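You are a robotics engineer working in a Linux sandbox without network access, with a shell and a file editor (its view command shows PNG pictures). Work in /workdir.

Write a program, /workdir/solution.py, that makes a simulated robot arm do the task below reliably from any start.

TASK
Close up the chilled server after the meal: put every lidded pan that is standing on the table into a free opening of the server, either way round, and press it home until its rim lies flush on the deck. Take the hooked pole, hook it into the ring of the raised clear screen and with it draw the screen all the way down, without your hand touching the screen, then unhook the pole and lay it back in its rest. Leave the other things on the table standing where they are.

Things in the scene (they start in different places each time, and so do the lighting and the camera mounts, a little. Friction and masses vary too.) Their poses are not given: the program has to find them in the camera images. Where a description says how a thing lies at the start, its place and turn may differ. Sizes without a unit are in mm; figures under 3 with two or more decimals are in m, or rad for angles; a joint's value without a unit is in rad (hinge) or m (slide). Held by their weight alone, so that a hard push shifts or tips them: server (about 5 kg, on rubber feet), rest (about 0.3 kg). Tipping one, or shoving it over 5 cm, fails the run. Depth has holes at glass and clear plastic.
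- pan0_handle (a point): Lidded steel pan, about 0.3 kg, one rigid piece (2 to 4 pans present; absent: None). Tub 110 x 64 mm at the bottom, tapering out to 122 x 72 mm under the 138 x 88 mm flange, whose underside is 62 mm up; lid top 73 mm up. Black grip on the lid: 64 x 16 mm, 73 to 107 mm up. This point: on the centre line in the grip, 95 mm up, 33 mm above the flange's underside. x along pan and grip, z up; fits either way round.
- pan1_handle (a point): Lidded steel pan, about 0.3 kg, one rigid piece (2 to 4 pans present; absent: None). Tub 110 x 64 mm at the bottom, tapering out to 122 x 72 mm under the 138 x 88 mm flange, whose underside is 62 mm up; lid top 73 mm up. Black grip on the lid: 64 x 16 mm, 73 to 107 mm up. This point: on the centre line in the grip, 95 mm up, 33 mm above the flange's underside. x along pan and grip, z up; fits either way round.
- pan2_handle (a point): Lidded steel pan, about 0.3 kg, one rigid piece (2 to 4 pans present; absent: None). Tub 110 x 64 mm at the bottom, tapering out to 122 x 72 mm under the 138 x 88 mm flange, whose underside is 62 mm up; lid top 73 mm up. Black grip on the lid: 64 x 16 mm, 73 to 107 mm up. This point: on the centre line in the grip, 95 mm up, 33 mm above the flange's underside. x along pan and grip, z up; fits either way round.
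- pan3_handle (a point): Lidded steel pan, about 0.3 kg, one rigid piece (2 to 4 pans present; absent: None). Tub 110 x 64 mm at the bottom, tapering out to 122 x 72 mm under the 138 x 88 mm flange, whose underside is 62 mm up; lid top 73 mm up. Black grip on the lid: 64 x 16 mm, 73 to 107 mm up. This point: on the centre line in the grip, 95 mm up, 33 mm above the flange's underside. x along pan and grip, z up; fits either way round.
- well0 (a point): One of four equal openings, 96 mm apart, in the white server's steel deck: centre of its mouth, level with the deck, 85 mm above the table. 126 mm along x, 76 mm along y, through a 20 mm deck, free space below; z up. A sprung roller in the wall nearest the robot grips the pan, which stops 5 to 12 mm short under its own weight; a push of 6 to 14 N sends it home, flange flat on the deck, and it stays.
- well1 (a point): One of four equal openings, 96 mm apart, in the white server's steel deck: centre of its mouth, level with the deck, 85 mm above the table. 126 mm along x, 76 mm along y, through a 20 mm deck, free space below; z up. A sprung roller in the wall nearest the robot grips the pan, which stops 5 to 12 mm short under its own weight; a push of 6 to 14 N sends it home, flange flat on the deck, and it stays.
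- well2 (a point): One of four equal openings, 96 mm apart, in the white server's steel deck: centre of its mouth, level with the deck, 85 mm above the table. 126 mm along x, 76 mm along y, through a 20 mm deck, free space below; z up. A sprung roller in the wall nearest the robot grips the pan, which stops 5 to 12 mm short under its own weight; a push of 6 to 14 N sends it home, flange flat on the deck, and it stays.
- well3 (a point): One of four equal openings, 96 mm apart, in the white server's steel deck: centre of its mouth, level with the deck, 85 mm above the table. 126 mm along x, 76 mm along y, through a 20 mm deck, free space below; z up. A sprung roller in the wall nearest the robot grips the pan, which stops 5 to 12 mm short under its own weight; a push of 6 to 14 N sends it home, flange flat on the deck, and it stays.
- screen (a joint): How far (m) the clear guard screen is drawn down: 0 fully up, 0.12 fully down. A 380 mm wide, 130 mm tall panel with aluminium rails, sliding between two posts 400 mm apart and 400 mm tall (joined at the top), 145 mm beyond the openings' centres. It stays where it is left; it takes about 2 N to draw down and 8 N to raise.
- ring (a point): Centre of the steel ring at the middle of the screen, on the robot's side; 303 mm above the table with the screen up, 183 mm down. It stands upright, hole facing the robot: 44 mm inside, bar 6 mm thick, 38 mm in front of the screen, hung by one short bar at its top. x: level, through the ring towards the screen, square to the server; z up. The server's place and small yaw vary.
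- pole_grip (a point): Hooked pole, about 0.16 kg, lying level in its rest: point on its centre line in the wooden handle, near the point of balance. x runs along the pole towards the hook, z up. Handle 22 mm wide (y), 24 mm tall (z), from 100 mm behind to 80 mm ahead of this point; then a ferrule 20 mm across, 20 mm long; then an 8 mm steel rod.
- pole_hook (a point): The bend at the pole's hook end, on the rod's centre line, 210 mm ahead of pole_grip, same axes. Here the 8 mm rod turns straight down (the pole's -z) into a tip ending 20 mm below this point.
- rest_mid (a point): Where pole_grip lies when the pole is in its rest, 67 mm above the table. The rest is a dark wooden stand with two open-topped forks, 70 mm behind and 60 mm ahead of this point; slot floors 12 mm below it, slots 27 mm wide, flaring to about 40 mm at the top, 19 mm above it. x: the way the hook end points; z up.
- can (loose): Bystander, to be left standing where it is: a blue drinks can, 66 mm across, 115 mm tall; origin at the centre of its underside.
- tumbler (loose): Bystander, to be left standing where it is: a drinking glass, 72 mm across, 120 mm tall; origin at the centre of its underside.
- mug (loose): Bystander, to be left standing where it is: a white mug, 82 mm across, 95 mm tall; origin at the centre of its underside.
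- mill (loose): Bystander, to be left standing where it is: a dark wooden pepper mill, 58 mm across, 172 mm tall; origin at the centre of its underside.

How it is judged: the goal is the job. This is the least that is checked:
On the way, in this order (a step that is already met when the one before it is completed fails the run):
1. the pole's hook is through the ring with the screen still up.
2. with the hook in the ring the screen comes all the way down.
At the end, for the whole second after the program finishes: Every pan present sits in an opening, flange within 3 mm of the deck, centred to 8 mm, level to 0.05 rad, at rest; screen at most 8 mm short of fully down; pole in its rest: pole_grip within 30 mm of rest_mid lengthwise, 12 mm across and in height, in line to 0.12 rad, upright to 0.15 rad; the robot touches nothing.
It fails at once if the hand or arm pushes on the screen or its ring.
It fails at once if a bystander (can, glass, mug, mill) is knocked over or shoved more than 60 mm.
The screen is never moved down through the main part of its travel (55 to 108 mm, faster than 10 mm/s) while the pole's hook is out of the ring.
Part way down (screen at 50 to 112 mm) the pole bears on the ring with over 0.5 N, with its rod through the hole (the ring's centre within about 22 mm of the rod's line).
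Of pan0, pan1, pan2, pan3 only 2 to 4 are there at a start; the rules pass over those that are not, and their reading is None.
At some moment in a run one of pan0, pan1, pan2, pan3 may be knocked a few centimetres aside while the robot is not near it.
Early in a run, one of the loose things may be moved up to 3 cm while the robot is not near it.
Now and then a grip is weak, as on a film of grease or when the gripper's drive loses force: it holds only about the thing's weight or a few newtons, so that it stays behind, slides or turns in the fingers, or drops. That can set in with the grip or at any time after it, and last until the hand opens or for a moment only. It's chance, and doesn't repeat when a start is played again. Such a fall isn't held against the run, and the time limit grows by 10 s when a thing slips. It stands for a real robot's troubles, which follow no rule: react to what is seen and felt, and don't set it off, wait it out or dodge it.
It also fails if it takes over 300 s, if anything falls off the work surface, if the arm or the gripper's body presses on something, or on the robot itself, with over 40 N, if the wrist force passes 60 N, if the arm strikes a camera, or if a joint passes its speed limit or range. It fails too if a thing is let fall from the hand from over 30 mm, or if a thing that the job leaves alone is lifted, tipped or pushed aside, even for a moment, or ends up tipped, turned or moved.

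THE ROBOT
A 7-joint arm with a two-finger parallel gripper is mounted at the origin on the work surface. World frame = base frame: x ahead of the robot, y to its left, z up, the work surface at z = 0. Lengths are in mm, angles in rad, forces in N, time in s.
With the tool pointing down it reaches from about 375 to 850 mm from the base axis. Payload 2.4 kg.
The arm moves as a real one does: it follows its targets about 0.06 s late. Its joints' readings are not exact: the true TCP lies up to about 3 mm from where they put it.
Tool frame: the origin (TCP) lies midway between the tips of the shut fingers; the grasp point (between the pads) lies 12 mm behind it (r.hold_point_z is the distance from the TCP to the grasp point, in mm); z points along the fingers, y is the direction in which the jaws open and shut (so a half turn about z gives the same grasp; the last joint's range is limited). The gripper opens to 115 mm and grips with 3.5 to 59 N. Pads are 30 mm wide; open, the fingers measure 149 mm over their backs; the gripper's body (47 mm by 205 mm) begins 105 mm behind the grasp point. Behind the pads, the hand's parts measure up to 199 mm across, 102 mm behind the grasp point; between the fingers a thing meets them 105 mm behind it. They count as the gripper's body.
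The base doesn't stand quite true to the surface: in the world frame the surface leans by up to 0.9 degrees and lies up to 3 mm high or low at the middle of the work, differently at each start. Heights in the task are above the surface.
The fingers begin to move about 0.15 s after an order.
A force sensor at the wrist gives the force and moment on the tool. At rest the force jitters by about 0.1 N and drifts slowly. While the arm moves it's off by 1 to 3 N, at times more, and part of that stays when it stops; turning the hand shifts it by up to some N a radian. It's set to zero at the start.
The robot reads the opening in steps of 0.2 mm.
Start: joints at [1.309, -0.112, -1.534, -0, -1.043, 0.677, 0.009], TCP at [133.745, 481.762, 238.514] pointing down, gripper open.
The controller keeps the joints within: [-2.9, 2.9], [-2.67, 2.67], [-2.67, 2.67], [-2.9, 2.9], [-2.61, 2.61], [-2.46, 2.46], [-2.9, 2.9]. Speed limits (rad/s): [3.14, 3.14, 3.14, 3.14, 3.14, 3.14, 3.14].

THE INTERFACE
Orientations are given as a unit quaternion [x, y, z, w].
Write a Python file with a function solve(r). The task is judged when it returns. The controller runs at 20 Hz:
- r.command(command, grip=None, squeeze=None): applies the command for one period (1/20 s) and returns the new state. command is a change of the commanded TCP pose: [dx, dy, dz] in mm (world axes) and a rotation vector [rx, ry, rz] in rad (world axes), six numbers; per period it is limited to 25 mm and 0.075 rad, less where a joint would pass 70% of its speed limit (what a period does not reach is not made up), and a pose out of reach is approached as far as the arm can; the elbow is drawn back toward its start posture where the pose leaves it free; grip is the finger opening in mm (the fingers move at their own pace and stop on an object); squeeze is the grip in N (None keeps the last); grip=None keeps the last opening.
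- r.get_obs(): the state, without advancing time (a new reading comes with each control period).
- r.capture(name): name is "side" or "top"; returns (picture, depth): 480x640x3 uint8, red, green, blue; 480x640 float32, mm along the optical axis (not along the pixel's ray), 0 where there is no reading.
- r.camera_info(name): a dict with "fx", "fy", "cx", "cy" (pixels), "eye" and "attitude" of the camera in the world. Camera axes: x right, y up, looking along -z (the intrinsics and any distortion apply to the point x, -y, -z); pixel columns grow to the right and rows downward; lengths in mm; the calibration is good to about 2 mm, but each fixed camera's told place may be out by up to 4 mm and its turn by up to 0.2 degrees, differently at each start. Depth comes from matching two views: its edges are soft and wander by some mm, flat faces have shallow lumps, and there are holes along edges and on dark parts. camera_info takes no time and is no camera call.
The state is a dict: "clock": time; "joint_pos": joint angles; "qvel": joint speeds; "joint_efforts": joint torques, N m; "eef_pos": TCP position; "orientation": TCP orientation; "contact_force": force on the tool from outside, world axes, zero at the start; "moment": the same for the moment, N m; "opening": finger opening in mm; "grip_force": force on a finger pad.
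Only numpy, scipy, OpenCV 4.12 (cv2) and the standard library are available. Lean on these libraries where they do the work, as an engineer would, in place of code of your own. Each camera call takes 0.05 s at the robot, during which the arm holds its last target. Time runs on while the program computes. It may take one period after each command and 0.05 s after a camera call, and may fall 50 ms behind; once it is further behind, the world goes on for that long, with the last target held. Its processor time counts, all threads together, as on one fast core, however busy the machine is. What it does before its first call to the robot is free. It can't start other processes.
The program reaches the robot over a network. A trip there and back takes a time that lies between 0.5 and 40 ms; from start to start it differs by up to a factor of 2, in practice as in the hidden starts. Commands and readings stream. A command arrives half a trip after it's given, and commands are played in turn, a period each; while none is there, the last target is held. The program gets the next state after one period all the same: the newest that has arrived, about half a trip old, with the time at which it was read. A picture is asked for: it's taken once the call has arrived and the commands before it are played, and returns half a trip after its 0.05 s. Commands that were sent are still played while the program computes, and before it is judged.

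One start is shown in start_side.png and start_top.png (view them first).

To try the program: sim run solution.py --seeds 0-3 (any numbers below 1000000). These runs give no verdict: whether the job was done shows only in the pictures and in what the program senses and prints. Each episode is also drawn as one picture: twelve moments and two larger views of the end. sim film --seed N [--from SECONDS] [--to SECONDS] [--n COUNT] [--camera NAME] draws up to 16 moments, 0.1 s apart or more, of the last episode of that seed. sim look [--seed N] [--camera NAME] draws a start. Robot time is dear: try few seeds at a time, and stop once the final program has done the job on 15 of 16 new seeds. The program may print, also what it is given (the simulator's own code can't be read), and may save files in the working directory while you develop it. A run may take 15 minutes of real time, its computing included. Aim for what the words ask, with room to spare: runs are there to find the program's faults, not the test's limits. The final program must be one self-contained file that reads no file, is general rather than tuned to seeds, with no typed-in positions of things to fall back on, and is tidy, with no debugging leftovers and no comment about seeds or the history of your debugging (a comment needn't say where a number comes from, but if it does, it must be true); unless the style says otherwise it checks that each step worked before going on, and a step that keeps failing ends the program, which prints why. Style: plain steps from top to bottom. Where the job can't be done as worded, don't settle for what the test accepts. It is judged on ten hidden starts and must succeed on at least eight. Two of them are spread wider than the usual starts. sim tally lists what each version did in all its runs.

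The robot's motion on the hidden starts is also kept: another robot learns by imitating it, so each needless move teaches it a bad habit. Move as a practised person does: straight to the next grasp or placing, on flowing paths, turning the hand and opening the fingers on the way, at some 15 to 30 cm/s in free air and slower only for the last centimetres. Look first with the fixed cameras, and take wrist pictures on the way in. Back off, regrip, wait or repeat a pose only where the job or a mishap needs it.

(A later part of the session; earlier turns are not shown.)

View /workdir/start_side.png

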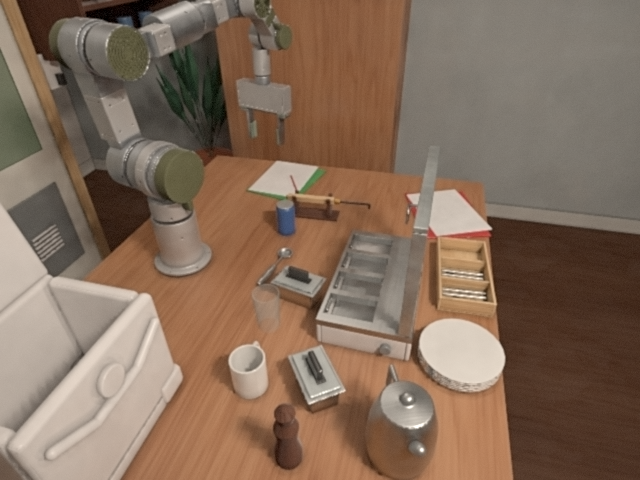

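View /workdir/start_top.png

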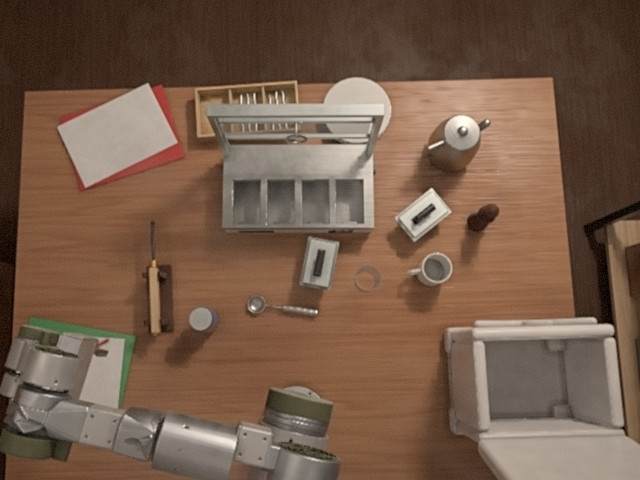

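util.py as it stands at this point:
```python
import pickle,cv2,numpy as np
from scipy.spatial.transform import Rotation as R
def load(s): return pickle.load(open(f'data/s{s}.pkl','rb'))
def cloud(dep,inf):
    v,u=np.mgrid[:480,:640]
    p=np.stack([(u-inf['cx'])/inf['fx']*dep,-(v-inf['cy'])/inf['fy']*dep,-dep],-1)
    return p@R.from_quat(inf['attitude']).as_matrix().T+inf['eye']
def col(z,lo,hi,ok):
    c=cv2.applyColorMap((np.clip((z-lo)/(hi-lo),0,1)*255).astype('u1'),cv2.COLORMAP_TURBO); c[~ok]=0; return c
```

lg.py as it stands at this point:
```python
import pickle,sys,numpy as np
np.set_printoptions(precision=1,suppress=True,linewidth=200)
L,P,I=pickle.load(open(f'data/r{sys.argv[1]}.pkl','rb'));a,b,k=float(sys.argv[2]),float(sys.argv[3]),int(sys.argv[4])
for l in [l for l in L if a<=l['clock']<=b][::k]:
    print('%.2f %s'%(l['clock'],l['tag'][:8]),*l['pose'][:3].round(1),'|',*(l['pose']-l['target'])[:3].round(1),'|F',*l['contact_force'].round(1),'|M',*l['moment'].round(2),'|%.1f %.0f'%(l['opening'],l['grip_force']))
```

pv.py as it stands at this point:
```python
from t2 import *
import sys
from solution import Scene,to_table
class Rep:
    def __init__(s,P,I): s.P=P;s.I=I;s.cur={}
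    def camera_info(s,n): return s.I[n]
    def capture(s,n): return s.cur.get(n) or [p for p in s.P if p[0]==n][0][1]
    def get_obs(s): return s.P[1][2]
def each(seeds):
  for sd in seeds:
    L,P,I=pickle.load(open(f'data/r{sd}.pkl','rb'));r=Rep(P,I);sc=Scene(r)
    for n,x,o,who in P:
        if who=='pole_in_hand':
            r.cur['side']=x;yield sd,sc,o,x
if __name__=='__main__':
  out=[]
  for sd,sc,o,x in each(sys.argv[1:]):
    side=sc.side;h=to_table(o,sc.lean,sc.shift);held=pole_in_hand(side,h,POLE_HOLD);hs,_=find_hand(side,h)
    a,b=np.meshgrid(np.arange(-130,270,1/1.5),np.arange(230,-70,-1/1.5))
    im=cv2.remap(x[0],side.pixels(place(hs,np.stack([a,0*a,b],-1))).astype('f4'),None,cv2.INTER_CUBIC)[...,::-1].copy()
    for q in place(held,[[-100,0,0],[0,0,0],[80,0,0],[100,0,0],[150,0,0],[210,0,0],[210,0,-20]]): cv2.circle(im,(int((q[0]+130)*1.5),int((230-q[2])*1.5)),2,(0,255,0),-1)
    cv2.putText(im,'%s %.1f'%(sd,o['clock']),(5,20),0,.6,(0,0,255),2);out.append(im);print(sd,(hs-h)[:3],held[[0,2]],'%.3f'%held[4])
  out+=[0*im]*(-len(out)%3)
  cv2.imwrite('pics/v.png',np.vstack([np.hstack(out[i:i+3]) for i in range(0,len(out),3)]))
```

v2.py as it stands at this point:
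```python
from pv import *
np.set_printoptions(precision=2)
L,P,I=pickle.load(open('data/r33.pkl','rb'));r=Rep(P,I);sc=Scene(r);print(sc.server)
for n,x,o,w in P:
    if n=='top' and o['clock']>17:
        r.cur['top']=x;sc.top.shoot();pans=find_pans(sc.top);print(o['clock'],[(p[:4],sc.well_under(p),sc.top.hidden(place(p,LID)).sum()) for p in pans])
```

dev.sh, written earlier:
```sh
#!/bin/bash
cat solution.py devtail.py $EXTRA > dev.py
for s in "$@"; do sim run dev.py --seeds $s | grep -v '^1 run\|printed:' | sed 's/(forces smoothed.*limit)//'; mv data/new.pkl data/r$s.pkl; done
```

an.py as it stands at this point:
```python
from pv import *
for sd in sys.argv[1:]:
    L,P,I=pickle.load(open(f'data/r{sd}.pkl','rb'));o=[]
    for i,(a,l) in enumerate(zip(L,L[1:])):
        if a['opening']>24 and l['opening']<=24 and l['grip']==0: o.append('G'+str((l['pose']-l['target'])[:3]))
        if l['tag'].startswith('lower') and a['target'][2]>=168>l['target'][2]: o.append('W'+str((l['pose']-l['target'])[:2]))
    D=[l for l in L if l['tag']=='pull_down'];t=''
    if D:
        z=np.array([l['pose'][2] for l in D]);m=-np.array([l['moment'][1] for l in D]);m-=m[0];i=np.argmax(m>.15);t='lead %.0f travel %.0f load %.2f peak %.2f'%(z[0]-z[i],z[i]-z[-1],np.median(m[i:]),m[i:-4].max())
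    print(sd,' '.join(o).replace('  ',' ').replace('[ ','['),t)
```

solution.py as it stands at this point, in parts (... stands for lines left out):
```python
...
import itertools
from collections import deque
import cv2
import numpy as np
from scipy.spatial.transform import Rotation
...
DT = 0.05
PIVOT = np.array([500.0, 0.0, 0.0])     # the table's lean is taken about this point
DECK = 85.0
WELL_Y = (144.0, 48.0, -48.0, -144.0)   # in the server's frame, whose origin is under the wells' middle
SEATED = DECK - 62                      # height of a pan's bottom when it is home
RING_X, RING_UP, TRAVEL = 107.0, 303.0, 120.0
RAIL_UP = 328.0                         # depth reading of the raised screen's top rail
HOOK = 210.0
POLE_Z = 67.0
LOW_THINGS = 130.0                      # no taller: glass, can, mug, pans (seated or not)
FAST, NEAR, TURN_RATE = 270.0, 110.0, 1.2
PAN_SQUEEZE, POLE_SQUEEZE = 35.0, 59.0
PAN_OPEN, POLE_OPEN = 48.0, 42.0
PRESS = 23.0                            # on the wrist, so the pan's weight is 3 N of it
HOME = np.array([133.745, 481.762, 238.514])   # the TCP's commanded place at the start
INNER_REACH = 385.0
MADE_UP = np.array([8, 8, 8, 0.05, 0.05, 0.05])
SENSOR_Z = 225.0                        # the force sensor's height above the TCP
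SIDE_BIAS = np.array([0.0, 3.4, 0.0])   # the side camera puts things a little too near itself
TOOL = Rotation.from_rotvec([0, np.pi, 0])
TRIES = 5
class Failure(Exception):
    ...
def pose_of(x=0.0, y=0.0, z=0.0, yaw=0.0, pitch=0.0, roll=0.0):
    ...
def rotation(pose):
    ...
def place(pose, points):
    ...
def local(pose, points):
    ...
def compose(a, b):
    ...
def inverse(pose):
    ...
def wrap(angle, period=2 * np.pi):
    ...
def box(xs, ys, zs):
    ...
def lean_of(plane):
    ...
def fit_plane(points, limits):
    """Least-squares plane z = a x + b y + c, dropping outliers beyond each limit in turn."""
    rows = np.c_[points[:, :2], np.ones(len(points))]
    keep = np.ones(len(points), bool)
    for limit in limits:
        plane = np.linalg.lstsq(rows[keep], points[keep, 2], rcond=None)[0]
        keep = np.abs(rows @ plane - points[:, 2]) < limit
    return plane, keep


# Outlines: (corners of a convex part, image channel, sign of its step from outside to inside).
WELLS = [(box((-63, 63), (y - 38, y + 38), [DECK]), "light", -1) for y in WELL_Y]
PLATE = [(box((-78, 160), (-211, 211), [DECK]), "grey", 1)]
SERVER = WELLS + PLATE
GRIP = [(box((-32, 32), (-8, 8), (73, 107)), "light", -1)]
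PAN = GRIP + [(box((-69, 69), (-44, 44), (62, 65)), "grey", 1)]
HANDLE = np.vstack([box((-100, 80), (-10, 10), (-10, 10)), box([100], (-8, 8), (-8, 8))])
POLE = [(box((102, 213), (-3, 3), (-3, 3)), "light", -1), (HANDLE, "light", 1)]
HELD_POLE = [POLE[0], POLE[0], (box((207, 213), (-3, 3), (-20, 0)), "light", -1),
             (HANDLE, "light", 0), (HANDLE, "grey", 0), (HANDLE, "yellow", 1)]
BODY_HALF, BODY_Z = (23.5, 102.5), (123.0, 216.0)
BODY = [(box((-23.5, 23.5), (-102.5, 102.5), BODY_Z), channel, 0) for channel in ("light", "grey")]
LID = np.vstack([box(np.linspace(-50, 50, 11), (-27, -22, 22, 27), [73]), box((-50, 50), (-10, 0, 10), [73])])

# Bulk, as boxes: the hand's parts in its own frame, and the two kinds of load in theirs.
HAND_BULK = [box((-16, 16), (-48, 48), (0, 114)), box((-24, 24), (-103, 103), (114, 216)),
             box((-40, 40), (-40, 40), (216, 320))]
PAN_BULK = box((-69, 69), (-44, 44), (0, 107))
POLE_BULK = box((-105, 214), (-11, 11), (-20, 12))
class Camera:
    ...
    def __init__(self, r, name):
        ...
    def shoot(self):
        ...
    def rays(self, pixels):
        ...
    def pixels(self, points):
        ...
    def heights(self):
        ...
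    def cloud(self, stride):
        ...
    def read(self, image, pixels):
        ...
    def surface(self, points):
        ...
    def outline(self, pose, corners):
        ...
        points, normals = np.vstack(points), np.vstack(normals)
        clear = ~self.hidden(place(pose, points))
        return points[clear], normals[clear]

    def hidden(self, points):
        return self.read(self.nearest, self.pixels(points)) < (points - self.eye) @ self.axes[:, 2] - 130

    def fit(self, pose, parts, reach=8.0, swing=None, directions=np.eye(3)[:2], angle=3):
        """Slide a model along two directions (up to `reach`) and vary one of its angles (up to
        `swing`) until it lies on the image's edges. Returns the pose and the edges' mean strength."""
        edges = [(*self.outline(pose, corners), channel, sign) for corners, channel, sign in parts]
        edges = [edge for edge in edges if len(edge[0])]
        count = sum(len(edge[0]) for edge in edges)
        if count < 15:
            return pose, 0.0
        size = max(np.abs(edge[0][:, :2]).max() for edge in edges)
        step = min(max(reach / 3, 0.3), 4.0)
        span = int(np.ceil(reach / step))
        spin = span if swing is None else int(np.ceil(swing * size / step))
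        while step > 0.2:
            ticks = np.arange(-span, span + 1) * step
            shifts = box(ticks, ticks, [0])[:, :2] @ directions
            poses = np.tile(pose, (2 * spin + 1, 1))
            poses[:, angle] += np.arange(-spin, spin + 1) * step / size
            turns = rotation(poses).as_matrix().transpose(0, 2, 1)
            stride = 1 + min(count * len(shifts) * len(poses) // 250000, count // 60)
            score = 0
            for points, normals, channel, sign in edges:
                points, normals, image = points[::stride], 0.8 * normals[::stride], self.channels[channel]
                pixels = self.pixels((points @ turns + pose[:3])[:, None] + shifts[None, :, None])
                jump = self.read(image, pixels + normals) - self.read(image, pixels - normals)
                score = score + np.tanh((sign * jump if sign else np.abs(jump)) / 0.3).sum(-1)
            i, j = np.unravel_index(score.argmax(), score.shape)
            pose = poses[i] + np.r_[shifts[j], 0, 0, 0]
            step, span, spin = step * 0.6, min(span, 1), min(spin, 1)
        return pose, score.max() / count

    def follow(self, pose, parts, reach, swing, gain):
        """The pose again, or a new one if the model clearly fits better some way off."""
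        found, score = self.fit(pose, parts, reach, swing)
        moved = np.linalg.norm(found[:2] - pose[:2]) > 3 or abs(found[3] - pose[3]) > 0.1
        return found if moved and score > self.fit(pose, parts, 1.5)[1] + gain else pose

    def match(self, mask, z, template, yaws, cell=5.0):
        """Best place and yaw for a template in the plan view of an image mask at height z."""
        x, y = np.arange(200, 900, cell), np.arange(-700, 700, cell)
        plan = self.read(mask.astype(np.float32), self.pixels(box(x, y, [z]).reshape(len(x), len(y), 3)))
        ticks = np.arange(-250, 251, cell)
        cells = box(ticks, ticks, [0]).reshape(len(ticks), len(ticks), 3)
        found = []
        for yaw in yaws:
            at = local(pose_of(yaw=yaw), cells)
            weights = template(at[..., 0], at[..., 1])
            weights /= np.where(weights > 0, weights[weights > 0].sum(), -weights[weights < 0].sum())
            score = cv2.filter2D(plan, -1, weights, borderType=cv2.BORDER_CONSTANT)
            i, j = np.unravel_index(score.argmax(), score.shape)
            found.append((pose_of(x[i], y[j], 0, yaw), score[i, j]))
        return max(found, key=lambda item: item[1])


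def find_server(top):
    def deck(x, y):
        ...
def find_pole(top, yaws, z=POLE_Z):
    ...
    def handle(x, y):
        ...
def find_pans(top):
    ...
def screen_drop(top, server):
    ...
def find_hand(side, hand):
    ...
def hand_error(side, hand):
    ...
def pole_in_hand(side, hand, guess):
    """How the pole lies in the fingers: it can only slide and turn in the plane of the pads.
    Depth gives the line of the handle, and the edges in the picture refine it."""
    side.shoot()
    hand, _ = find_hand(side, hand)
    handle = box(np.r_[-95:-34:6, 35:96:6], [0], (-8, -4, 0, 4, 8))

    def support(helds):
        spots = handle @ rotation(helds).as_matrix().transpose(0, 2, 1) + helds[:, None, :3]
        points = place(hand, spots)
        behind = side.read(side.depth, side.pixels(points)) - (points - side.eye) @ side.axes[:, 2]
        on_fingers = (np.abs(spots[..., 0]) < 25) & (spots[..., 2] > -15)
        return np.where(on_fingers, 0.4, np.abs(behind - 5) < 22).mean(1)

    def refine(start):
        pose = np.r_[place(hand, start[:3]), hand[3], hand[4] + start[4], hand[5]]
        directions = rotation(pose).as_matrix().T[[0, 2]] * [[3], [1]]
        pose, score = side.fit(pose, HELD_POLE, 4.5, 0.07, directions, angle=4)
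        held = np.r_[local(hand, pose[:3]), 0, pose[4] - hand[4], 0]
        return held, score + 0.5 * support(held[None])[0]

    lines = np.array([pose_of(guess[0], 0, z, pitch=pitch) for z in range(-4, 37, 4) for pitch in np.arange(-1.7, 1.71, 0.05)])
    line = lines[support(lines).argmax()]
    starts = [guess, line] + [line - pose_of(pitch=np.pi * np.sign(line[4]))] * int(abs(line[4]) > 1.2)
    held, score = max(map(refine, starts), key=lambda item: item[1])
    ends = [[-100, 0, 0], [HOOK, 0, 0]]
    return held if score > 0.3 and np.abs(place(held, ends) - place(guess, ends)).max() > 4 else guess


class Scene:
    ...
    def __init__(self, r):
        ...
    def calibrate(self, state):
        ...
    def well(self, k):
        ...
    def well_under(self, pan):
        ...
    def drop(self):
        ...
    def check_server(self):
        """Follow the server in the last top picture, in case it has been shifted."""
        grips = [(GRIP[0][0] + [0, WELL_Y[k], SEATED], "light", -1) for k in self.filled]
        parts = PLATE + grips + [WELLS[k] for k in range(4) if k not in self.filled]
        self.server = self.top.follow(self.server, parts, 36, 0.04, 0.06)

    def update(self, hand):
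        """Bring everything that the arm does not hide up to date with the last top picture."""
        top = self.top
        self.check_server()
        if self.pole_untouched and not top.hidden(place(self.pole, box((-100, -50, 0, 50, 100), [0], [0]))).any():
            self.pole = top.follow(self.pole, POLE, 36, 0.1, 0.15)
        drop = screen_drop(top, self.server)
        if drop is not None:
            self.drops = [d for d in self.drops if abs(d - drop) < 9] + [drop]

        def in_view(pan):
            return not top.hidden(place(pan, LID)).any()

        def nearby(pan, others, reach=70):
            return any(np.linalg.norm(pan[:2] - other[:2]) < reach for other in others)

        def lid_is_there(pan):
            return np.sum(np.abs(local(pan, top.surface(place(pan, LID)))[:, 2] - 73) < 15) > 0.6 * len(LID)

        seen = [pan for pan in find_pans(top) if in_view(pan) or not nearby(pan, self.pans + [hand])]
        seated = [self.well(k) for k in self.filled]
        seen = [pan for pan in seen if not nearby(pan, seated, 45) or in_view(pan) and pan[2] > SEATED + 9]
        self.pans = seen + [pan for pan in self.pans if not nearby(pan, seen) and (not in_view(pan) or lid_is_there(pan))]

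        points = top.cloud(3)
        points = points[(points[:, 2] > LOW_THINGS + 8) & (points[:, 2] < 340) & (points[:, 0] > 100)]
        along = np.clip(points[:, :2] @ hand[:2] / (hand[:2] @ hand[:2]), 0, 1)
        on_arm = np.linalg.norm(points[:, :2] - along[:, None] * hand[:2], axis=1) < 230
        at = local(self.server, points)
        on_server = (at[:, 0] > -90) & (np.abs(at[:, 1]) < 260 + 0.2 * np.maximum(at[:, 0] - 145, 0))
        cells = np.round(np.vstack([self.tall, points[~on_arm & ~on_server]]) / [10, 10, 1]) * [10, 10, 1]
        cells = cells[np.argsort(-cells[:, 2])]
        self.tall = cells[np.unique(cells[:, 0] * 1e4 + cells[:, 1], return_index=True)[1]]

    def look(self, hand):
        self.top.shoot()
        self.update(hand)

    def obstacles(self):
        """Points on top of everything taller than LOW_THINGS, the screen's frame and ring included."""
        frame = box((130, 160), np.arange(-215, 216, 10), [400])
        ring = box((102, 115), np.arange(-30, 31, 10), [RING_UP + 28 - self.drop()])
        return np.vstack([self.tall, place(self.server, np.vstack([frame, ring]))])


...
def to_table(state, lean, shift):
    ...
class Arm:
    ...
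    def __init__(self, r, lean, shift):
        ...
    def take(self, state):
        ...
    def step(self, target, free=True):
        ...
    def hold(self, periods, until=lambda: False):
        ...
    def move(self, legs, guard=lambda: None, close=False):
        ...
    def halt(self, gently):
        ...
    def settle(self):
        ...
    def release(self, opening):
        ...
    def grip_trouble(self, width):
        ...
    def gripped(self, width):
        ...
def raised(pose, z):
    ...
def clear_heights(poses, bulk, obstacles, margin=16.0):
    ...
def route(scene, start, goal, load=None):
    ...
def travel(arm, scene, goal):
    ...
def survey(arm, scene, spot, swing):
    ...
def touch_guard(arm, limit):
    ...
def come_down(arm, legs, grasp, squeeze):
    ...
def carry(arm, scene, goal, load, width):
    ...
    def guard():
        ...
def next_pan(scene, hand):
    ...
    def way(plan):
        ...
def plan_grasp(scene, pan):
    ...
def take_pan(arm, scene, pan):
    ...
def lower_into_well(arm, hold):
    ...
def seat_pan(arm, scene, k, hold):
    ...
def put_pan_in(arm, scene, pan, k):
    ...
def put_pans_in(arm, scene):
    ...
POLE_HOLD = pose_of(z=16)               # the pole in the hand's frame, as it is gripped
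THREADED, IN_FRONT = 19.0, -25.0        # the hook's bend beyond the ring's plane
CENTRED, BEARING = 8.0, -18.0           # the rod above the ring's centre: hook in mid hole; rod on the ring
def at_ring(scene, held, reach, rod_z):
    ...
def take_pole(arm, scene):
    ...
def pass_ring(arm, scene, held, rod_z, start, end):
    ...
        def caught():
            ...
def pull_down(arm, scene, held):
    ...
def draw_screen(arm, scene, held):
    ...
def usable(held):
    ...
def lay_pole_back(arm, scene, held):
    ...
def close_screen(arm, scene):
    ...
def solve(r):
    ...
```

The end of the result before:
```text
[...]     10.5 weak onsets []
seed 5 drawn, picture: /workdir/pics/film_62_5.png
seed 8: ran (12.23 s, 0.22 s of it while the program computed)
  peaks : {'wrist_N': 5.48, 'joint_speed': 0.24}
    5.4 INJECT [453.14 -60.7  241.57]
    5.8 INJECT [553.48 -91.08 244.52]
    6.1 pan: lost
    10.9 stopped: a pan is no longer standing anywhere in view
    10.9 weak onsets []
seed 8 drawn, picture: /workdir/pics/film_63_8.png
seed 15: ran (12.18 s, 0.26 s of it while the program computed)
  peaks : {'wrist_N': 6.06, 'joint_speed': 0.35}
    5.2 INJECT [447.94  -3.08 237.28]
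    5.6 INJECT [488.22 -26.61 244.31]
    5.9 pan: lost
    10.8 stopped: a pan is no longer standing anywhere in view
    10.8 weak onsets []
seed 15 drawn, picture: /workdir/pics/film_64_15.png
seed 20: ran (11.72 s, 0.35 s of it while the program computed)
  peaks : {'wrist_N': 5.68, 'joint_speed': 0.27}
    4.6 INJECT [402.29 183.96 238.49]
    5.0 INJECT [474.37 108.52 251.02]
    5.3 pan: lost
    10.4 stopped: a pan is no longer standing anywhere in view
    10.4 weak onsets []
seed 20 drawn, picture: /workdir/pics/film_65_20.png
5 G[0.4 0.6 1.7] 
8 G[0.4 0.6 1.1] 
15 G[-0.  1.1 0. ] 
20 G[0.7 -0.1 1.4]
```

```bash
cd /workdir; cat > last.py <<'E'
from util import *
import sys
o=[]
for s in sys.argv[1:]:
    L,P,I=pickle.load(open(f'data/r{s}.pkl','rb'));T=[p for p in P if p[0]=='top']
    o.append(np.hstack([cv2.resize(p[1][0][90:350,130:480,::-1],None,fx=1.7,fy=1.7,interpolation=2) for p in (T[0],T[-2],T[-1])]))
cv2.imwrite('pics/v.png',np.vstack(o))
E
python3 last.py 5 8 15 20; python3 lg.py 8 5.3 6.2 1
```

View /workdir/pics/v.png

```text
5.33 carry 436.3 -58.6 224.5 | -17.3 6.2 -8.2 |F -2.6 1.6 -1.5 |M 0.01 0.16 0.01 |15.9 35
5.38 carry 442.5 -60.5 232.9 | -22.3 7.8 -2.8 |F -3.1 0.6 -2.7 |M 0.02 0.29 0.01 |15.9 35
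5.43 carry 450.2 -63.0 238.0 | -27.0 9.0 0.4 |F -1.7 0.3 -2.6 |M -0.01 0.15 0.01 |15.9 35
5.48 carry 460.9 -66.2 240.9 | -29.1 9.6 2.2 |F -1.2 0.4 -2.7 |M -0.03 0.05 0.01 |15.9 35
5.53 carry 473.3 -69.9 242.3 | -29.6 9.8 3.0 |F -0.9 0.3 -3.8 |M -0.04 0.0 0.01 |15.9 35
5.58 carry 486.0 -73.8 242.7 | -29.8 9.8 3.2 |F -1.2 0.4 -0.7 |M -0.03 0.04 0.01 |17.3 0
5.63 carry 498.7 -77.7 242.8 | -30.0 9.8 3.5 |F -0.7 0.5 0.6 |M -0.05 0.01 0.01 |20.3 0
5.68 carry 511.8 -81.7 243.1 | -29.7 9.7 4.4 |F -0.8 0.7 -0.6 |M -0.05 0.01 0.01 |21.4 0
5.73 carry 524.9 -85.6 243.1 | -29.4 9.6 5.4 |F -1.2 1.3 -0.7 |M -0.05 0.01 0.01 |21.7 0
5.78 carry 537.8 -89.5 242.4 | -28.9 9.5 6.4 |F -0.0 1.5 -0.2 |M -0.05 0.0 0.02 |21.9 0
5.83 carry 550.6 -93.4 241.3 | -27.5 9.0 7.7 |F 0.2 1.7 -0.0 |M -0.05 -0.02 0.01 |20.5 0
5.88 carry 563.2 -97.2 239.6 | -24.6 8.1 9.6 |F -0.2 1.1 -0.1 |M -0.06 -0.04 0.01 |16.1 0
5.93 carry 575.3 -100.9 237.2 | -20.2 6.8 12.1 |F 0.8 0.4 0.6 |M -0.08 -0.09 0.02 |10.6 0
5.98 halt 586.0 -104.1 233.7 | -14.8 5.1 11.9 |F 1.6 -0.2 -0.5 |M -0.09 -0.13 0.01 |9.9 0
6.03 halt 594.6 -106.8 228.8 | -9.3 3.4 9.0 |F 1.1 0.1 -1.1 |M -0.08 -0.12 0.01 |14.4 0
6.08 halt 600.0 -108.4 223.4 | -5.0 2.1 4.3 |F 0.2 0.4 -1.9 |M -0.07 -0.08 0.02 |19.1 0
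6.13 hold 602.6 -109.3 219.1 | -2.4 1.2 0.1 |F 0.3 0.6 -1.7 |M -0.07 -0.06 0.01 |21.0 0
6.18 hold 603.7 -109.7 217.5 | -1.3 0.8 -1.5 |F -0.3 1.1 -1.0 |M -0.04 -0.01 0.02 |21.7 0
```

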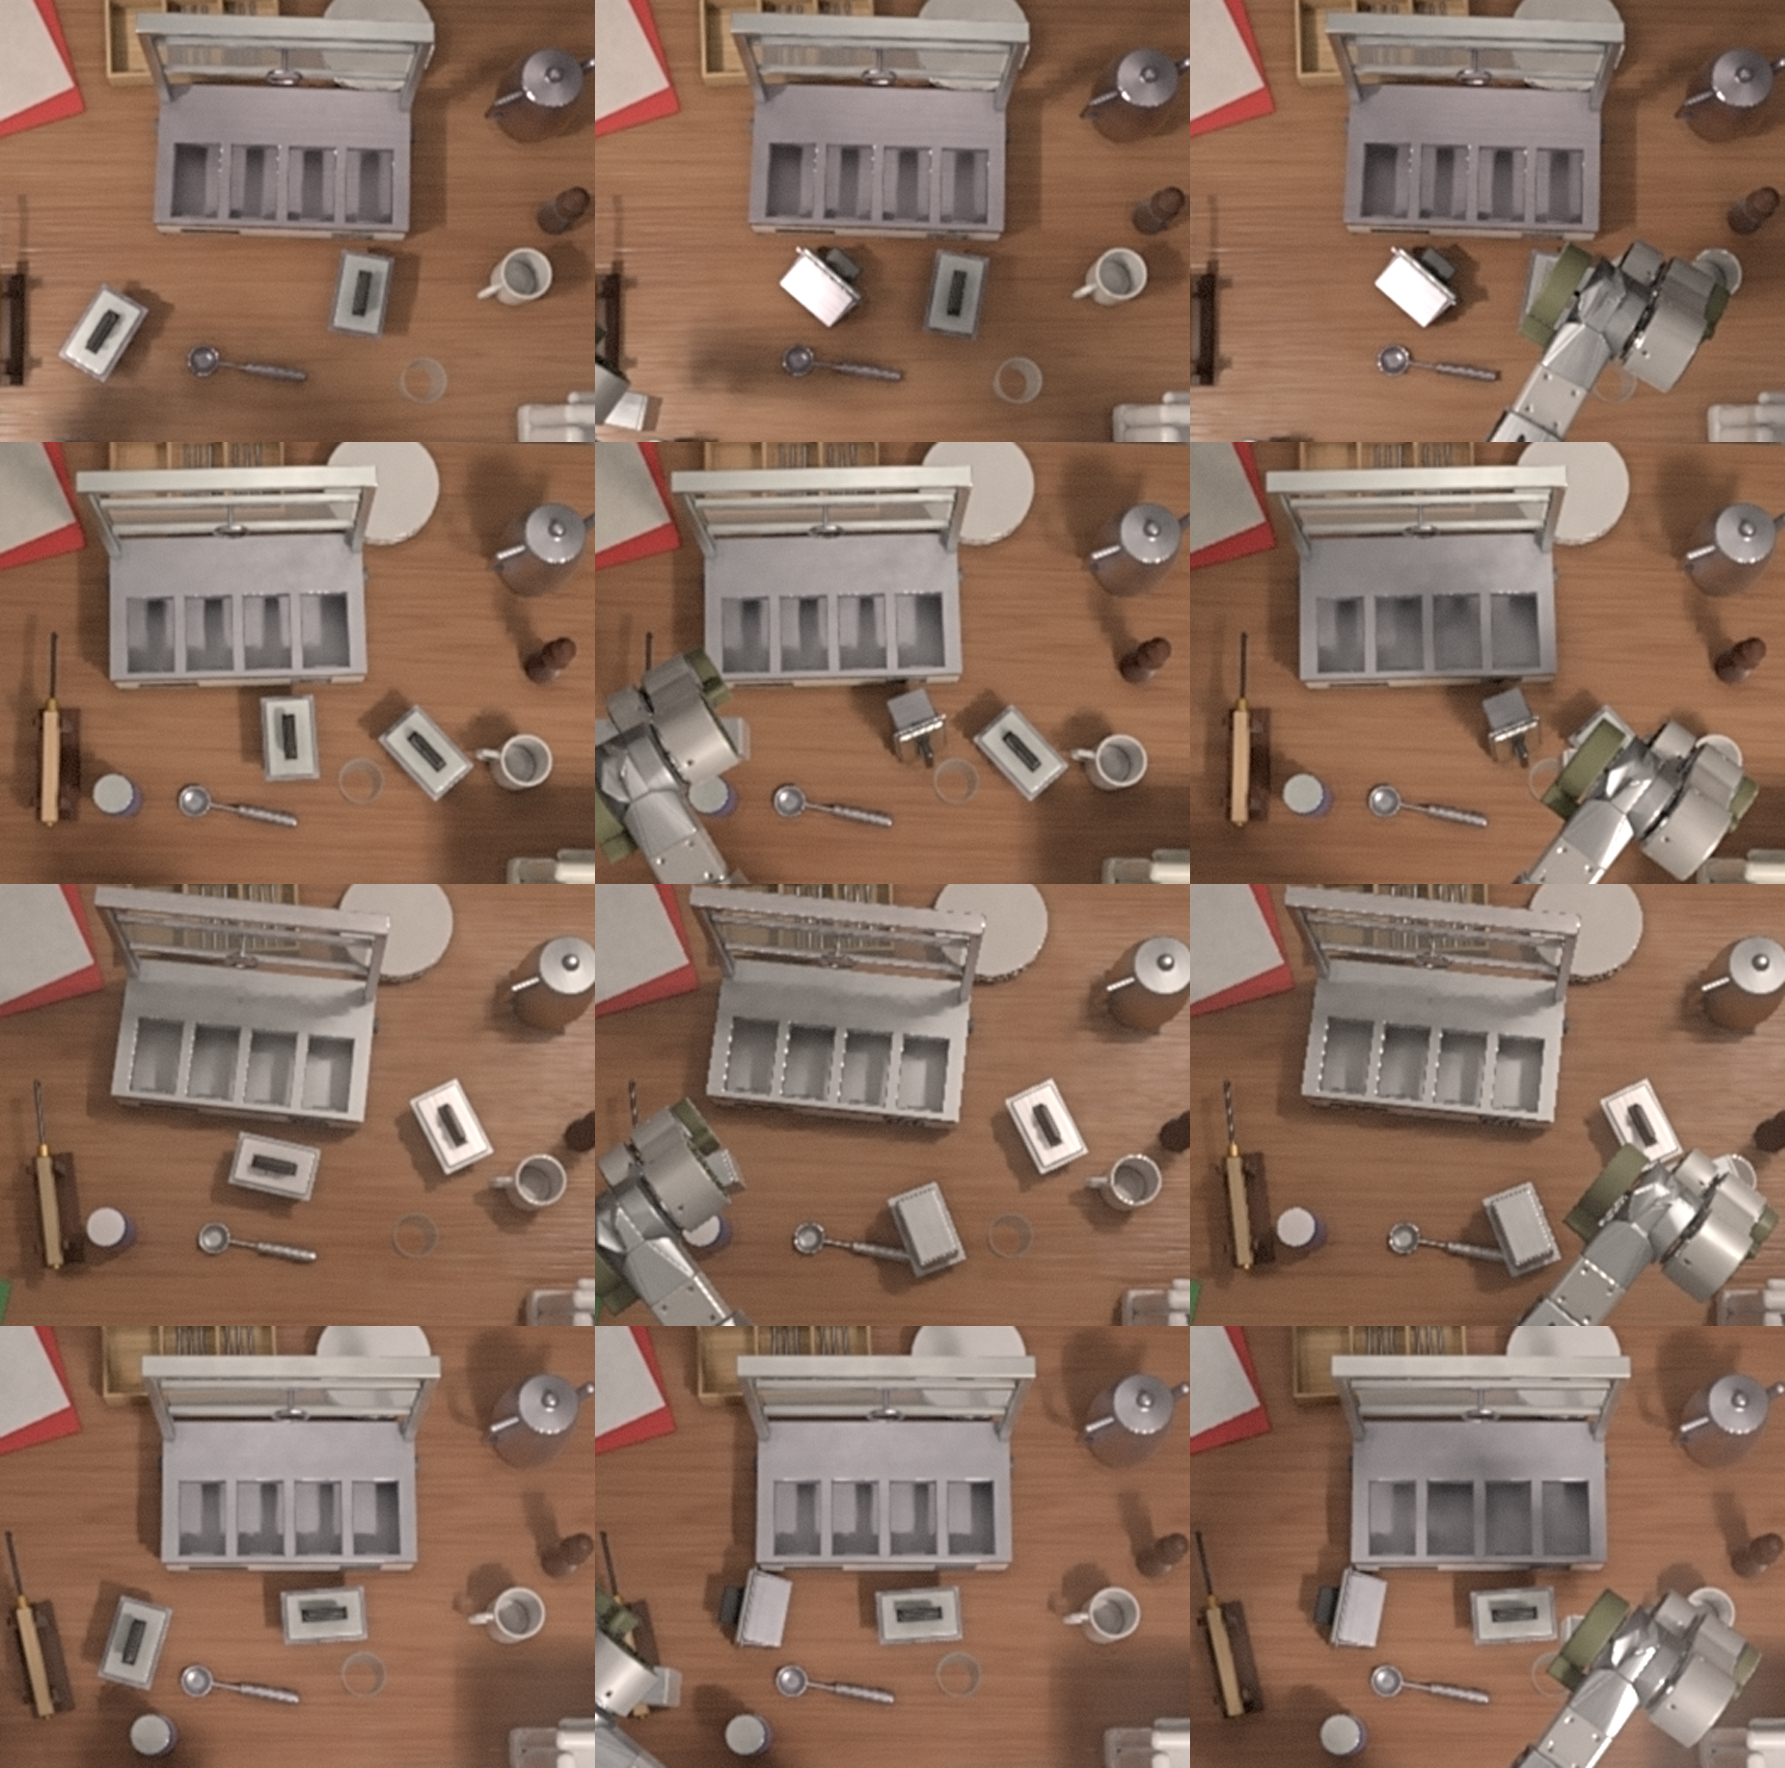

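```bash
cd /workdir; python3 lg.py 7 35.6 37.2 2; python3 lg.py 21 3.9 5.1 2;  python3 lg.py 21 16.3 17.3 2; python3 lg.py 12 19.8 20.8 2
cat > f_pole.py <<'E'
FS={'n':0,'on':False,'c':0}
def names(f):
    o=[]
    while f: o.append(f.f_code.co_name);f=f.f_back
    return o
def FAULT(r,grip,sq,f):
    n=names(f)
    if grip and grip>0: FS['on']=False
    if 'pull_down' in n:
        FS['c']+=1
        if FS['c']==18: FS['on']=True;print('INJECT')
    return grip,(3.5 if FS['on'] else sq)
E
EXTRA=f_pole.py ./dev.sh 5 15; python3 an.py 5 15; python3 pv.py 5 15
```

View /workdir/pics/v.png

```text
35.62 carry 377.6 321.5 60.8 | -3.2 -3.5 -31.7 |F -0.4 0.0 -2.6 |M -0.05 0.03 -0.0 |21.7 59
35.73 carry 379.9 323.6 83.6 | -1.1 -0.6 -34.1 |F -0.7 0.2 -1.9 |M -0.02 0.0 0.0 |21.7 59
35.83 carry 381.3 324.8 111.1 | -1.1 5.2 -31.3 |F -1.4 1.5 -2.1 |M 0.09 0.08 0.01 |21.7 59
35.92 carry 382.5 322.8 137.6 | -3.0 14.5 -26.6 |F -0.4 0.9 -0.4 |M 0.09 0.05 0.0 |21.7 59
36.02 carry 385.3 312.0 160.0 | -5.1 20.7 -23.4 |F -0.9 0.5 -2.6 |M 0.04 0.05 0.0 |21.7 59
36.12 carry 389.8 294.0 178.8 | -6.0 21.9 -22.6 |F -1.1 -0.7 -0.6 |M -0.02 0.04 0.0 |21.7 59
36.23 carry 395.3 273.9 196.7 | -6.1 21.5 -22.3 |F -1.6 -1.3 -1.1 |M -0.04 0.02 0.0 |21.7 59
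36.33 carry 401.0 253.6 214.5 | -6.0 21.2 -21.8 |F 0.0 -1.0 -1.6 |M -0.05 0.03 -0.0 |21.7 59
36.42 carry 406.7 233.6 232.0 | -6.1 21.5 -21.1 |F 0.0 0.1 -1.8 |M -0.03 0.03 0.01 |21.7 59
36.52 carry 412.3 213.3 249.0 | -6.3 22.0 -20.3 |F -0.1 -0.6 -2.1 |M -0.02 0.03 0.0 |21.7 59
36.62 carry 418.1 192.7 265.5 | -6.6 22.4 -19.6 |F -0.9 -1.0 -2.0 |M -0.04 0.03 0.0 |21.7 59
36.73 carry 423.9 171.6 281.4 | -6.8 22.8 -18.8 |F -0.4 -0.4 -1.5 |M -0.03 0.03 0.0 |21.7 59
36.83 carry 429.8 150.2 296.8 | -7.1 23.2 -18.1 |F -1.2 -0.4 -2.0 |M -0.03 0.01 -0.0 |21.7 59
36.92 carry 435.7 128.4 312.4 | -7.2 22.5 -15.2 |F -0.2 0.1 -1.3 |M -0.07 0.08 0.0 |21.7 59
37.02 carry 442.3 107.0 328.3 | -5.2 17.5 -5.0 |F 0.3 -1.7 0.1 |M -0.13 0.01 0.0 |21.7 59
37.12 carry 447.9 89.0 336.2 | -2.1 8.4 8.6 |F 1.5 -2.5 -0.6 |M -0.19 -0.13 0.0 |21.7 59
3.98 hold 429.9 69.3 84.9 | -0.3 3.8 1.9 |F 0.1 0.1 1.1 |M 0.04 0.01 0.0 |15.9 35
4.08 carry 430.4 69.3 85.1 | 0.3 3.8 1.8 |F 0.2 -0.1 0.8 |M 0.03 -0.01 -0.0 |15.9 35
4.17 carry 430.4 69.3 85.1 | 0.3 3.8 -0.0 |F 0.0 0.1 0.8 |M 0.02 -0.01 -0.01 |15.9 35
4.28 carry 430.4 69.3 85.1 | 0.3 3.8 -5.9 |F 1.6 0.1 -1.6 |M 0.03 -0.21 -0.01 |15.9 17
4.38 halt 428.0 68.7 86.0 | -2.1 3.2 -9.0 |F -1.8 -0.1 -1.7 |M -0.07 0.21 0.01 |15.9 15
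4.47 carry 427.8 68.6 92.9 | -2.3 3.1 -2.6 |F 0.8 -0.9 -1.2 |M -0.05 -0.07 -0.01 |15.9 15
4.58 carry 430.6 68.9 96.2 | 0.5 3.4 1.6 |F 0.5 -0.0 -0.3 |M 0.0 -0.11 -0.0 |15.9 15
4.67 carry 430.4 68.9 96.2 | 0.3 3.4 4.3 |F 0.4 0.0 0.1 |M -0.02 -0.1 -0.0 |15.9 15
4.78 carry 430.4 68.9 96.2 | 0.3 3.4 8.3 |F -0.0 0.5 1.8 |M 0.07 0.02 0.01 |15.9 15
4.88 carry 430.2 68.4 94.5 | 0.1 2.9 10.0 |F -0.5 0.6 1.0 |M 0.02 0.09 0.01 |15.9 15
4.97 carry 430.0 68.0 89.2 | -0.2 2.5 6.0 |F 0.2 0.1 0.7 |M -0.06 -0.05 0.01 |15.9 15
5.08 carry 429.8 67.7 86.1 | -0.3 2.2 3.1 |F 0.2 -0.1 0.9 |M -0.05 -0.03 0.0 |15.9 15
16.32 come_dow 442.9 -338.1 81.3 | -0.3 0.7 -1.7 |F -0.1 -0.5 -0.4 |M -0.04 0.01 -0.0 |24.5 0
16.55 carry 443.2 -338.5 81.6 | 0.1 0.3 -1.4 |F -0.5 -0.4 1.3 |M -0.06 0.16 -0.01 |15.9 35
16.65 carry 443.2 -338.5 81.6 | 0.1 0.3 -2.3 |F -0.5 -0.5 1.1 |M -0.08 0.19 0.01 |15.9 27
16.75 carry 443.2 -338.5 81.6 | 0.1 0.3 -5.7 |F -0.5 -0.6 1.0 |M -0.1 0.19 0.01 |15.9 27
16.85 carry 443.2 -338.5 81.6 | 0.1 0.3 -14.8 |F 0.4 -1.1 -3.6 |M -0.12 -0.18 0.0 |15.9 27
16.95 carry 440.2 -335.4 85.7 | -2.9 3.4 -27.7 |F -1.4 -0.3 -4.8 |M 0.0 0.1 -0.0 |15.9 27
17.05 carry 440.7 -336.2 103.7 | -2.5 2.6 -33.2 |F 0.6 -0.5 -0.4 |M -0.03 -0.01 -0.0 |8.1 0
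17.15 halt 443.7 -338.6 131.1 | 0.6 0.2 -19.4 |F 0.6 -1.0 2.5 |M -0.05 0.02 -0.0 |0.9 0
17.25 hold 447.3 -341.7 153.4 | 4.1 -2.9 1.0 |F 0.6 -1.2 2.4 |M -0.07 -0.06 0.0 |0.5 0
19.83 come_dow 451.3 -463.1 80.9 | -0.3 1.1 -2.1 |F 0.1 0.3 -0.2 |M -0.05 0.03 -0.02 |31.5 0
20.07 hold 451.7 -463.6 80.4 | 0.1 0.6 -2.6 |F -0.2 0.4 1.1 |M -0.2 -0.06 -0.01 |15.9 35
20.17 carry 452.2 -464.4 80.7 | 0.6 -0.2 -2.6 |F -0.3 -0.2 1.2 |M -0.28 0.09 -0.03 |15.9 26
20.27 halt 452.1 -464.4 80.7 | 0.5 -0.2 -3.7 |F 0.3 0.3 0.4 |M -0.18 0.01 -0.01 |16.1 5
20.37 halt 452.1 -464.4 80.6 | 0.5 -0.2 -4.0 |F 0.3 0.3 0.4 |M -0.16 -0.01 -0.01 |16.1 5
20.47 carry 452.1 -464.4 80.6 | 0.5 -0.2 -3.9 |F 0.3 0.3 0.4 |M -0.14 -0.04 -0.01 |16.1 5
20.57 carry 452.1 -464.4 80.6 | 0.4 -0.2 -3.5 |F 0.5 0.3 0.4 |M -0.17 -0.07 -0.0 |16.1 5
20.67 carry 451.8 -464.3 80.6 | 0.1 -0.1 -2.9 |F 0.3 0.2 0.2 |M -0.2 -0.06 0.0 |16.1 5
20.77 carry 451.6 -464.2 80.6 | -0.0 -0.0 -2.5 |F 0.3 -0.0 0.2 |M -0.22 -0.06 -0.01 |16.1 5
seed 5: ran (48.83 s, 0.32 s of it while the program computed)
  peaks : {'wrist_N': 26.52, 'joint_speed': 0.32}
    4.4 pan: stayed behind
    10.9 lower_into_well ('home', array([ 4.8, -0.8,  0.6]))
    18.4 lower_into_well ('home', array([-0.5, -0.1, -0.8]))
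    24.8 pole_in_hand [-5.17 15.72  0.02]
    27.1 INJECT
    27.1 pull_down (None, 'drop before 2.0')
    27.3 pole: the pull broke off
    27.3 pole_in_hand [-6.3  12.98 -0.09]
    37.2 pole_in_hand [ 3.85 15.78  0.02]
    41.2 pull_down (np.float64(-5.8), 'drop before 2.0')
    47.4 done: 2 pans home, screen down, pole in its rest
    47.4 weak onsets [(4.2, 'carry')]
seed 5 drawn, picture: /workdir/pics/film_66_5.png
seed 15: ran (45.83 s, 0.28 s of it while the program computed)
  peaks : {'wrist_N': 24.46, 'joint_speed': 0.39}
    4.8 pan: stayed behind
    11.3 lower_into_well ('home', array([ 5.7, -2.4,  0.5]))
    18.7 lower_into_well ('home', array([ 1.2, -0.3, -0.4]))
    24.2 pole_in_hand [ 0. 16.  0.]
    26.5 INJECT
    26.6 pull_down (None, 'drop before 14.2')
    26.7 pole: the pull broke off
    26.8 pole_in_hand [-4.34 12.78 -0.05]
    35.0 pole_in_hand [ 2.46 16.15  0.02]
    38.5 pull_down (np.float64(-4.8), 'drop before 36.8')
    44.5 done: 2 pans home, screen down, pole in its rest
    44.5 weak onsets [(4.6, 'carry')]
seed 15 drawn, picture: /workdir/pics/film_67_15.png
5 G[0.4 0.6 1.7] G[1. -0.4 0.3] W[0.6 0. ] G[0.5 -0.3 -0.3] W[0.9 -0.1] G[0. -0.  0.7] G[-1.1 -0.3 0.2] lead 28 travel 122 load 0.44 peak 0.50
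15 G[-0.  1.1 0. ] G[0.5 0.2 -0.2] W[0.6 -0.7] G[0.3 -0.5 -0.1] W[1. -0.3] G[0.8 -0.2 0.6] G[-1. -0.7 0.2] lead 21 travel 115 load 0.29 peak 0.50
5 [0. 0. 0.] [-4.5 16. ] 0.017
5 [0.3 0.3 0.5] [-4.7 13.1] -0.087
5 [0.4 0.4 0.8] [ 0. 16.] 0.000
15 [0.4 0.4 0.8] [ 0. 16.] 0.000
15 [-1.3 -1.5 -2.7] [-5.1 12.8] -0.036
15 [0.5 0.6 1.1] [ 1.9 15.5] 0.017
```

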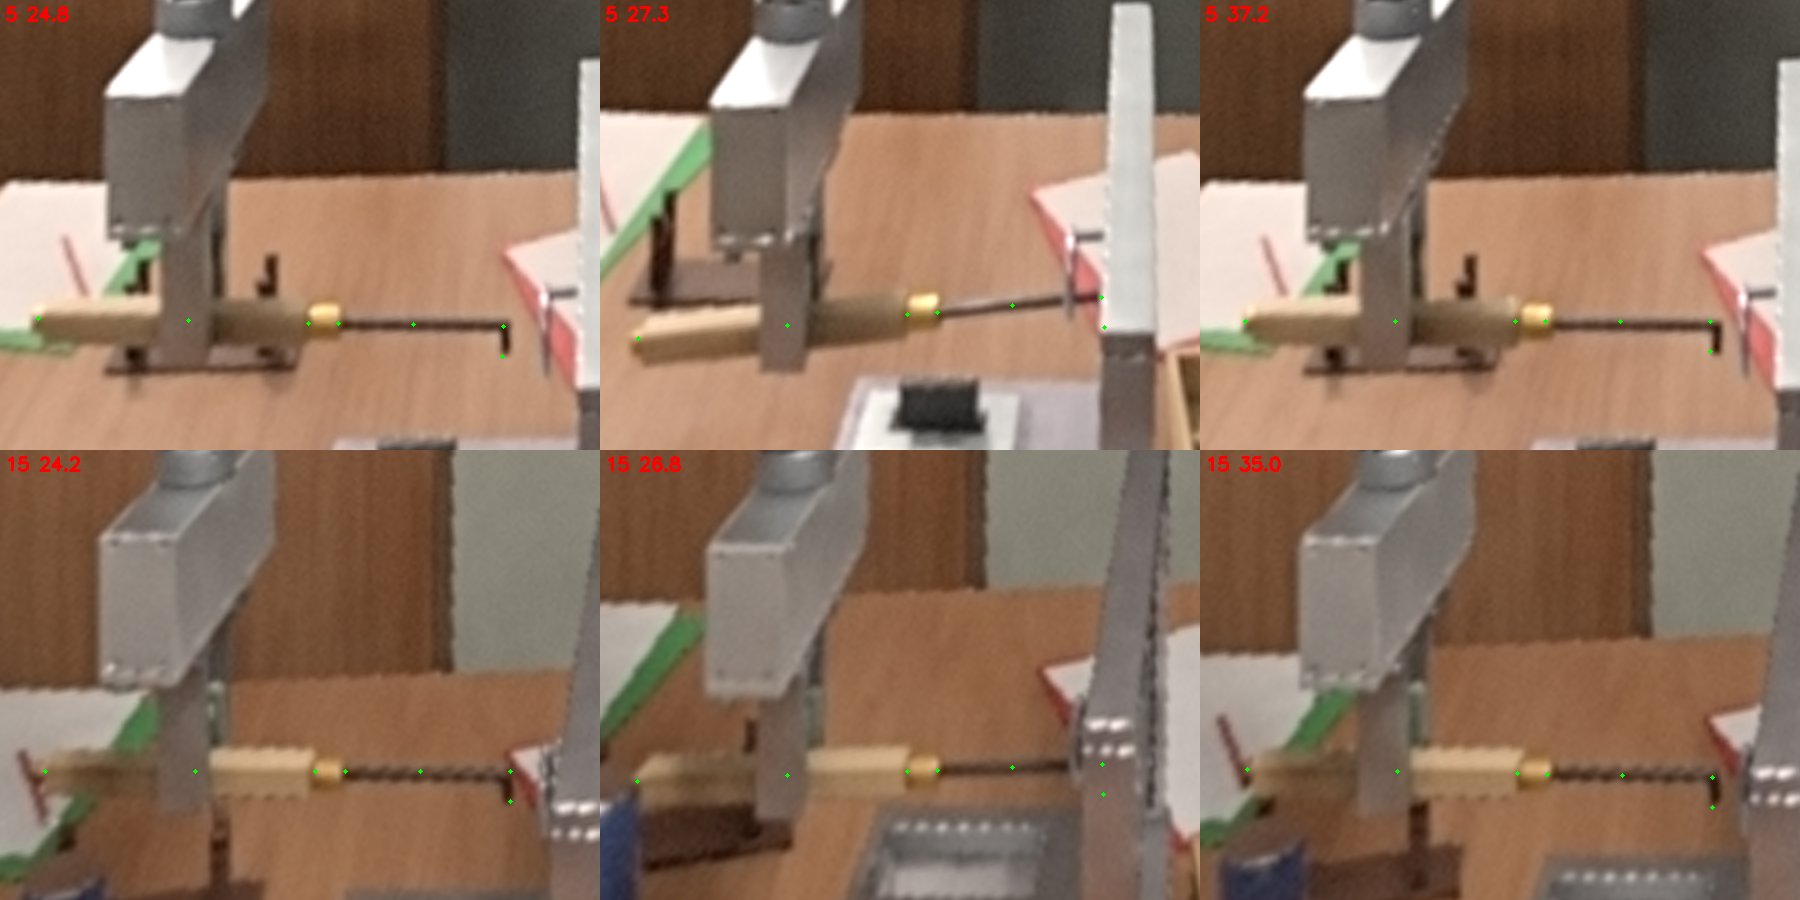

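```bash
cd /workdir; python3 - <<'E'
s=open('solution.py').read()
def rep(a,b):
    global s
    assert s.count(a)==1,a
    s=s.replace(a,b)
def between(a,b,new):
    global s
    i=s.index(a);j=s.index(b,i);s=s[:i]+new+s[j:]
between('    def follow(','    def match(','''    def follow(self, pose, parts, reach, swing, slack, gain):
        """The same pose, or a new one if the model fits clearly better more than `slack` away."""
        found, _ = self.fit(pose, parts, reach, swing)
        found, score = self.fit(found, parts, 3)
        moved = np.linalg.norm(found[:2] - pose[:2]) > slack or abs(found[3] - pose[3]) > 0.2
        return found if moved and score > self.fit(pose, parts, slack / 2)[1] + gain else pose

''')
rep("parts, 36, 0.04, 0.06)","parts, 36, 0.04, 3, 0.06)")
rep('''        if self.pole_untouched and not top.hidden(place(self.pole, box((-100, -50, 0, 50, 100), [0], [0]))).any():
            self.pole = top.follow(self.pole, POLE, 36, 0.1, 0.15)''','''        if self.pole_untouched and top.hidden(place(self.pole, POLE_LINE)).mean() < 0.5:
            self.pole = top.follow(self.pole, POLE, 36, 0.1, 3, 0.08)''')
rep("BODY_HALF, BODY_Z =","POLE_LINE = box(np.r_[-95:-34:4, 35:96:4], [0], (-8, -4, 0, 4, 8))   # on the handle, clear of the fingers\nBODY_HALF, BODY_Z =")
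rep("    handle = box(np.r_[-95:-34:6, 35:96:6], [0], (-8, -4, 0, 4, 8))\n","")
rep("spots = handle @","spots = POLE_LINE @")
rep('''        points = place(hand, spots)
        behind = side.read(side.depth, side.pixels(points)) - (points - side.eye) @ side.axes[:, 2]
''','')
rep("np.abs(behind - 5) < 22).mean(1)","side.meets(place(hand, spots))).mean(1)")
rep('''    def fit(self, pose''','''    def meets(self, points):
        """Whether the depth picture shows a surface at each of these points."""
        return np.abs(self.read(self.depth, self.pixels(points)) - (points - self.eye) @ self.axes[:, 2] - 5) < 22

    def fit(self, pose''')
rep('''            return np.sum(np.abs(local(pan, top.surface(place(pan, LID)))[:, 2] - 73) < 15) > 0.6 * len(LID)
''','''            return top.meets(place(pan, LID)).mean() > 0.6
''')
rep('''    def obstacles(self):''','''    def pole_in_rest(self):
        """Whether the side camera now sees the pole's handle where it lay."""
        self.side.shoot()
        points = place(self.pole, POLE_LINE)
        return self.side.meets(points).sum() >= 0.3 * np.sum(~self.side.hidden(points))

    def obstacles(self):''')
open('solution.py','w').write(s)
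E
cat > v2.py <<'E'
from pv import *
rng=np.random.default_rng(0);R={k:[] for k in('srv0','srv','pole0','pole','pan0','pan')};inrest=[];out=[];T=[]
def pert(p,lo,hi,y):
    a=rng.uniform(0,7);m=rng.uniform(lo,hi);return p+pose_of(m*np.cos(a),m*np.sin(a),0,rng.uniform(-y,y))
for sd in (3,4,7,11,19,33,12,26,9,28,13,21,5,15):
    L,P,I=pickle.load(open(f'data/r{sd}.pkl','rb'));r=Rep(P,I);sc=Scene(r);pans=find_pans(sc.top);srv=sc.server
    f=lambda:(lambda p:sc.side.meets(p).sum()/max(1,np.sum(~sc.side.hidden(p))))(place(sc.pole,POLE_LINE))
    inrest.append(f())
    for n,x,o,w in P[2:]:
        r.cur[n]=x;h=to_table(o,sc.lean,sc.shift)
        if n=='top' and o['clock']<22 and sd!=4:
            sc.top.shoot()
            if o['clock']<7:
                sc.server=srv;sc.check_server();R['srv0'].append(np.linalg.norm((sc.server-srv)[:2]))
                for i in range(4):
                    sc.server=pert(srv,6,30,0.02);sc.check_server();R['srv'].append(np.linalg.norm((sc.server-srv)[:2]))
            if sc.top.hidden(place(sc.pole,POLE_LINE)).mean()<.5:
                R['pole0'].append(np.linalg.norm((sc.top.follow(sc.pole,POLE,36,.1,3,.08)-sc.pole)[:2]))
                R['pole'].append(np.linalg.norm((sc.top.follow(pert(sc.pole,6,30,.03),POLE,36,.1,3,.08)-sc.pole)[:2]))
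        if w=='pole_in_hand': sc.side.shoot();out.append(f())
        if w=='take_pan':
            sc.side.shoot();p=min(pans,key=lambda p:np.linalg.norm((p-h)[:2]))
            if np.linalg.norm((p-h)[:2])>25 or (sd==12 and p[1]<-400): continue
            t=time.time();R['pan0'].append(np.linalg.norm((sc.side.follow(p,PAN,56,.6,9,.08)-p)[:2]));T.append(time.time()-t)
            for i in range(4):
                q=sc.side.follow(pert(p,15,50,.4),PAN,56,.6,9,.08);R['pan'].append(np.linalg.norm((q-p)[:2]))
                if R['pan'][-1]>9: print(sd,p[:2],(q-p)[[0,1,3]])
for k,v in R.items(): print(k,len(v),np.percentile(v,[50,80,90,95,98,100]))
print(np.array(inrest)*100,np.array(out)*100,np.mean(T))
E
OMP_NUM_THREADS=1 python3 v2.py
```

```text
srv0 24 [0. 0. 0. 0. 0. 0.]
srv 96 [0.4 0.8 0.9 1.5 1.6 6.3]
pole0 92 [0. 0. 0. 0. 0. 0.]
pole 92 [0.5 0.9 1.6 4.9 6.3 9.3]
pan0 48 [0. 0. 0. 0. 0. 0.]
pan 192 [1.7 2.8 4.4 4.9 5.4 7.9]
[76.2 80.6 81.9 72.5 77.5 53.8 59.4 46.2 23.8 60.6 77.5 54.4 62.5 35.6] [ 0.  11.2  1.9 10.  10.6  1.5  8.1  0.   0.   4.3  1.1  3.5 15.6  2.8  5.6  1.5  0. ] 0.04473391671975454
```

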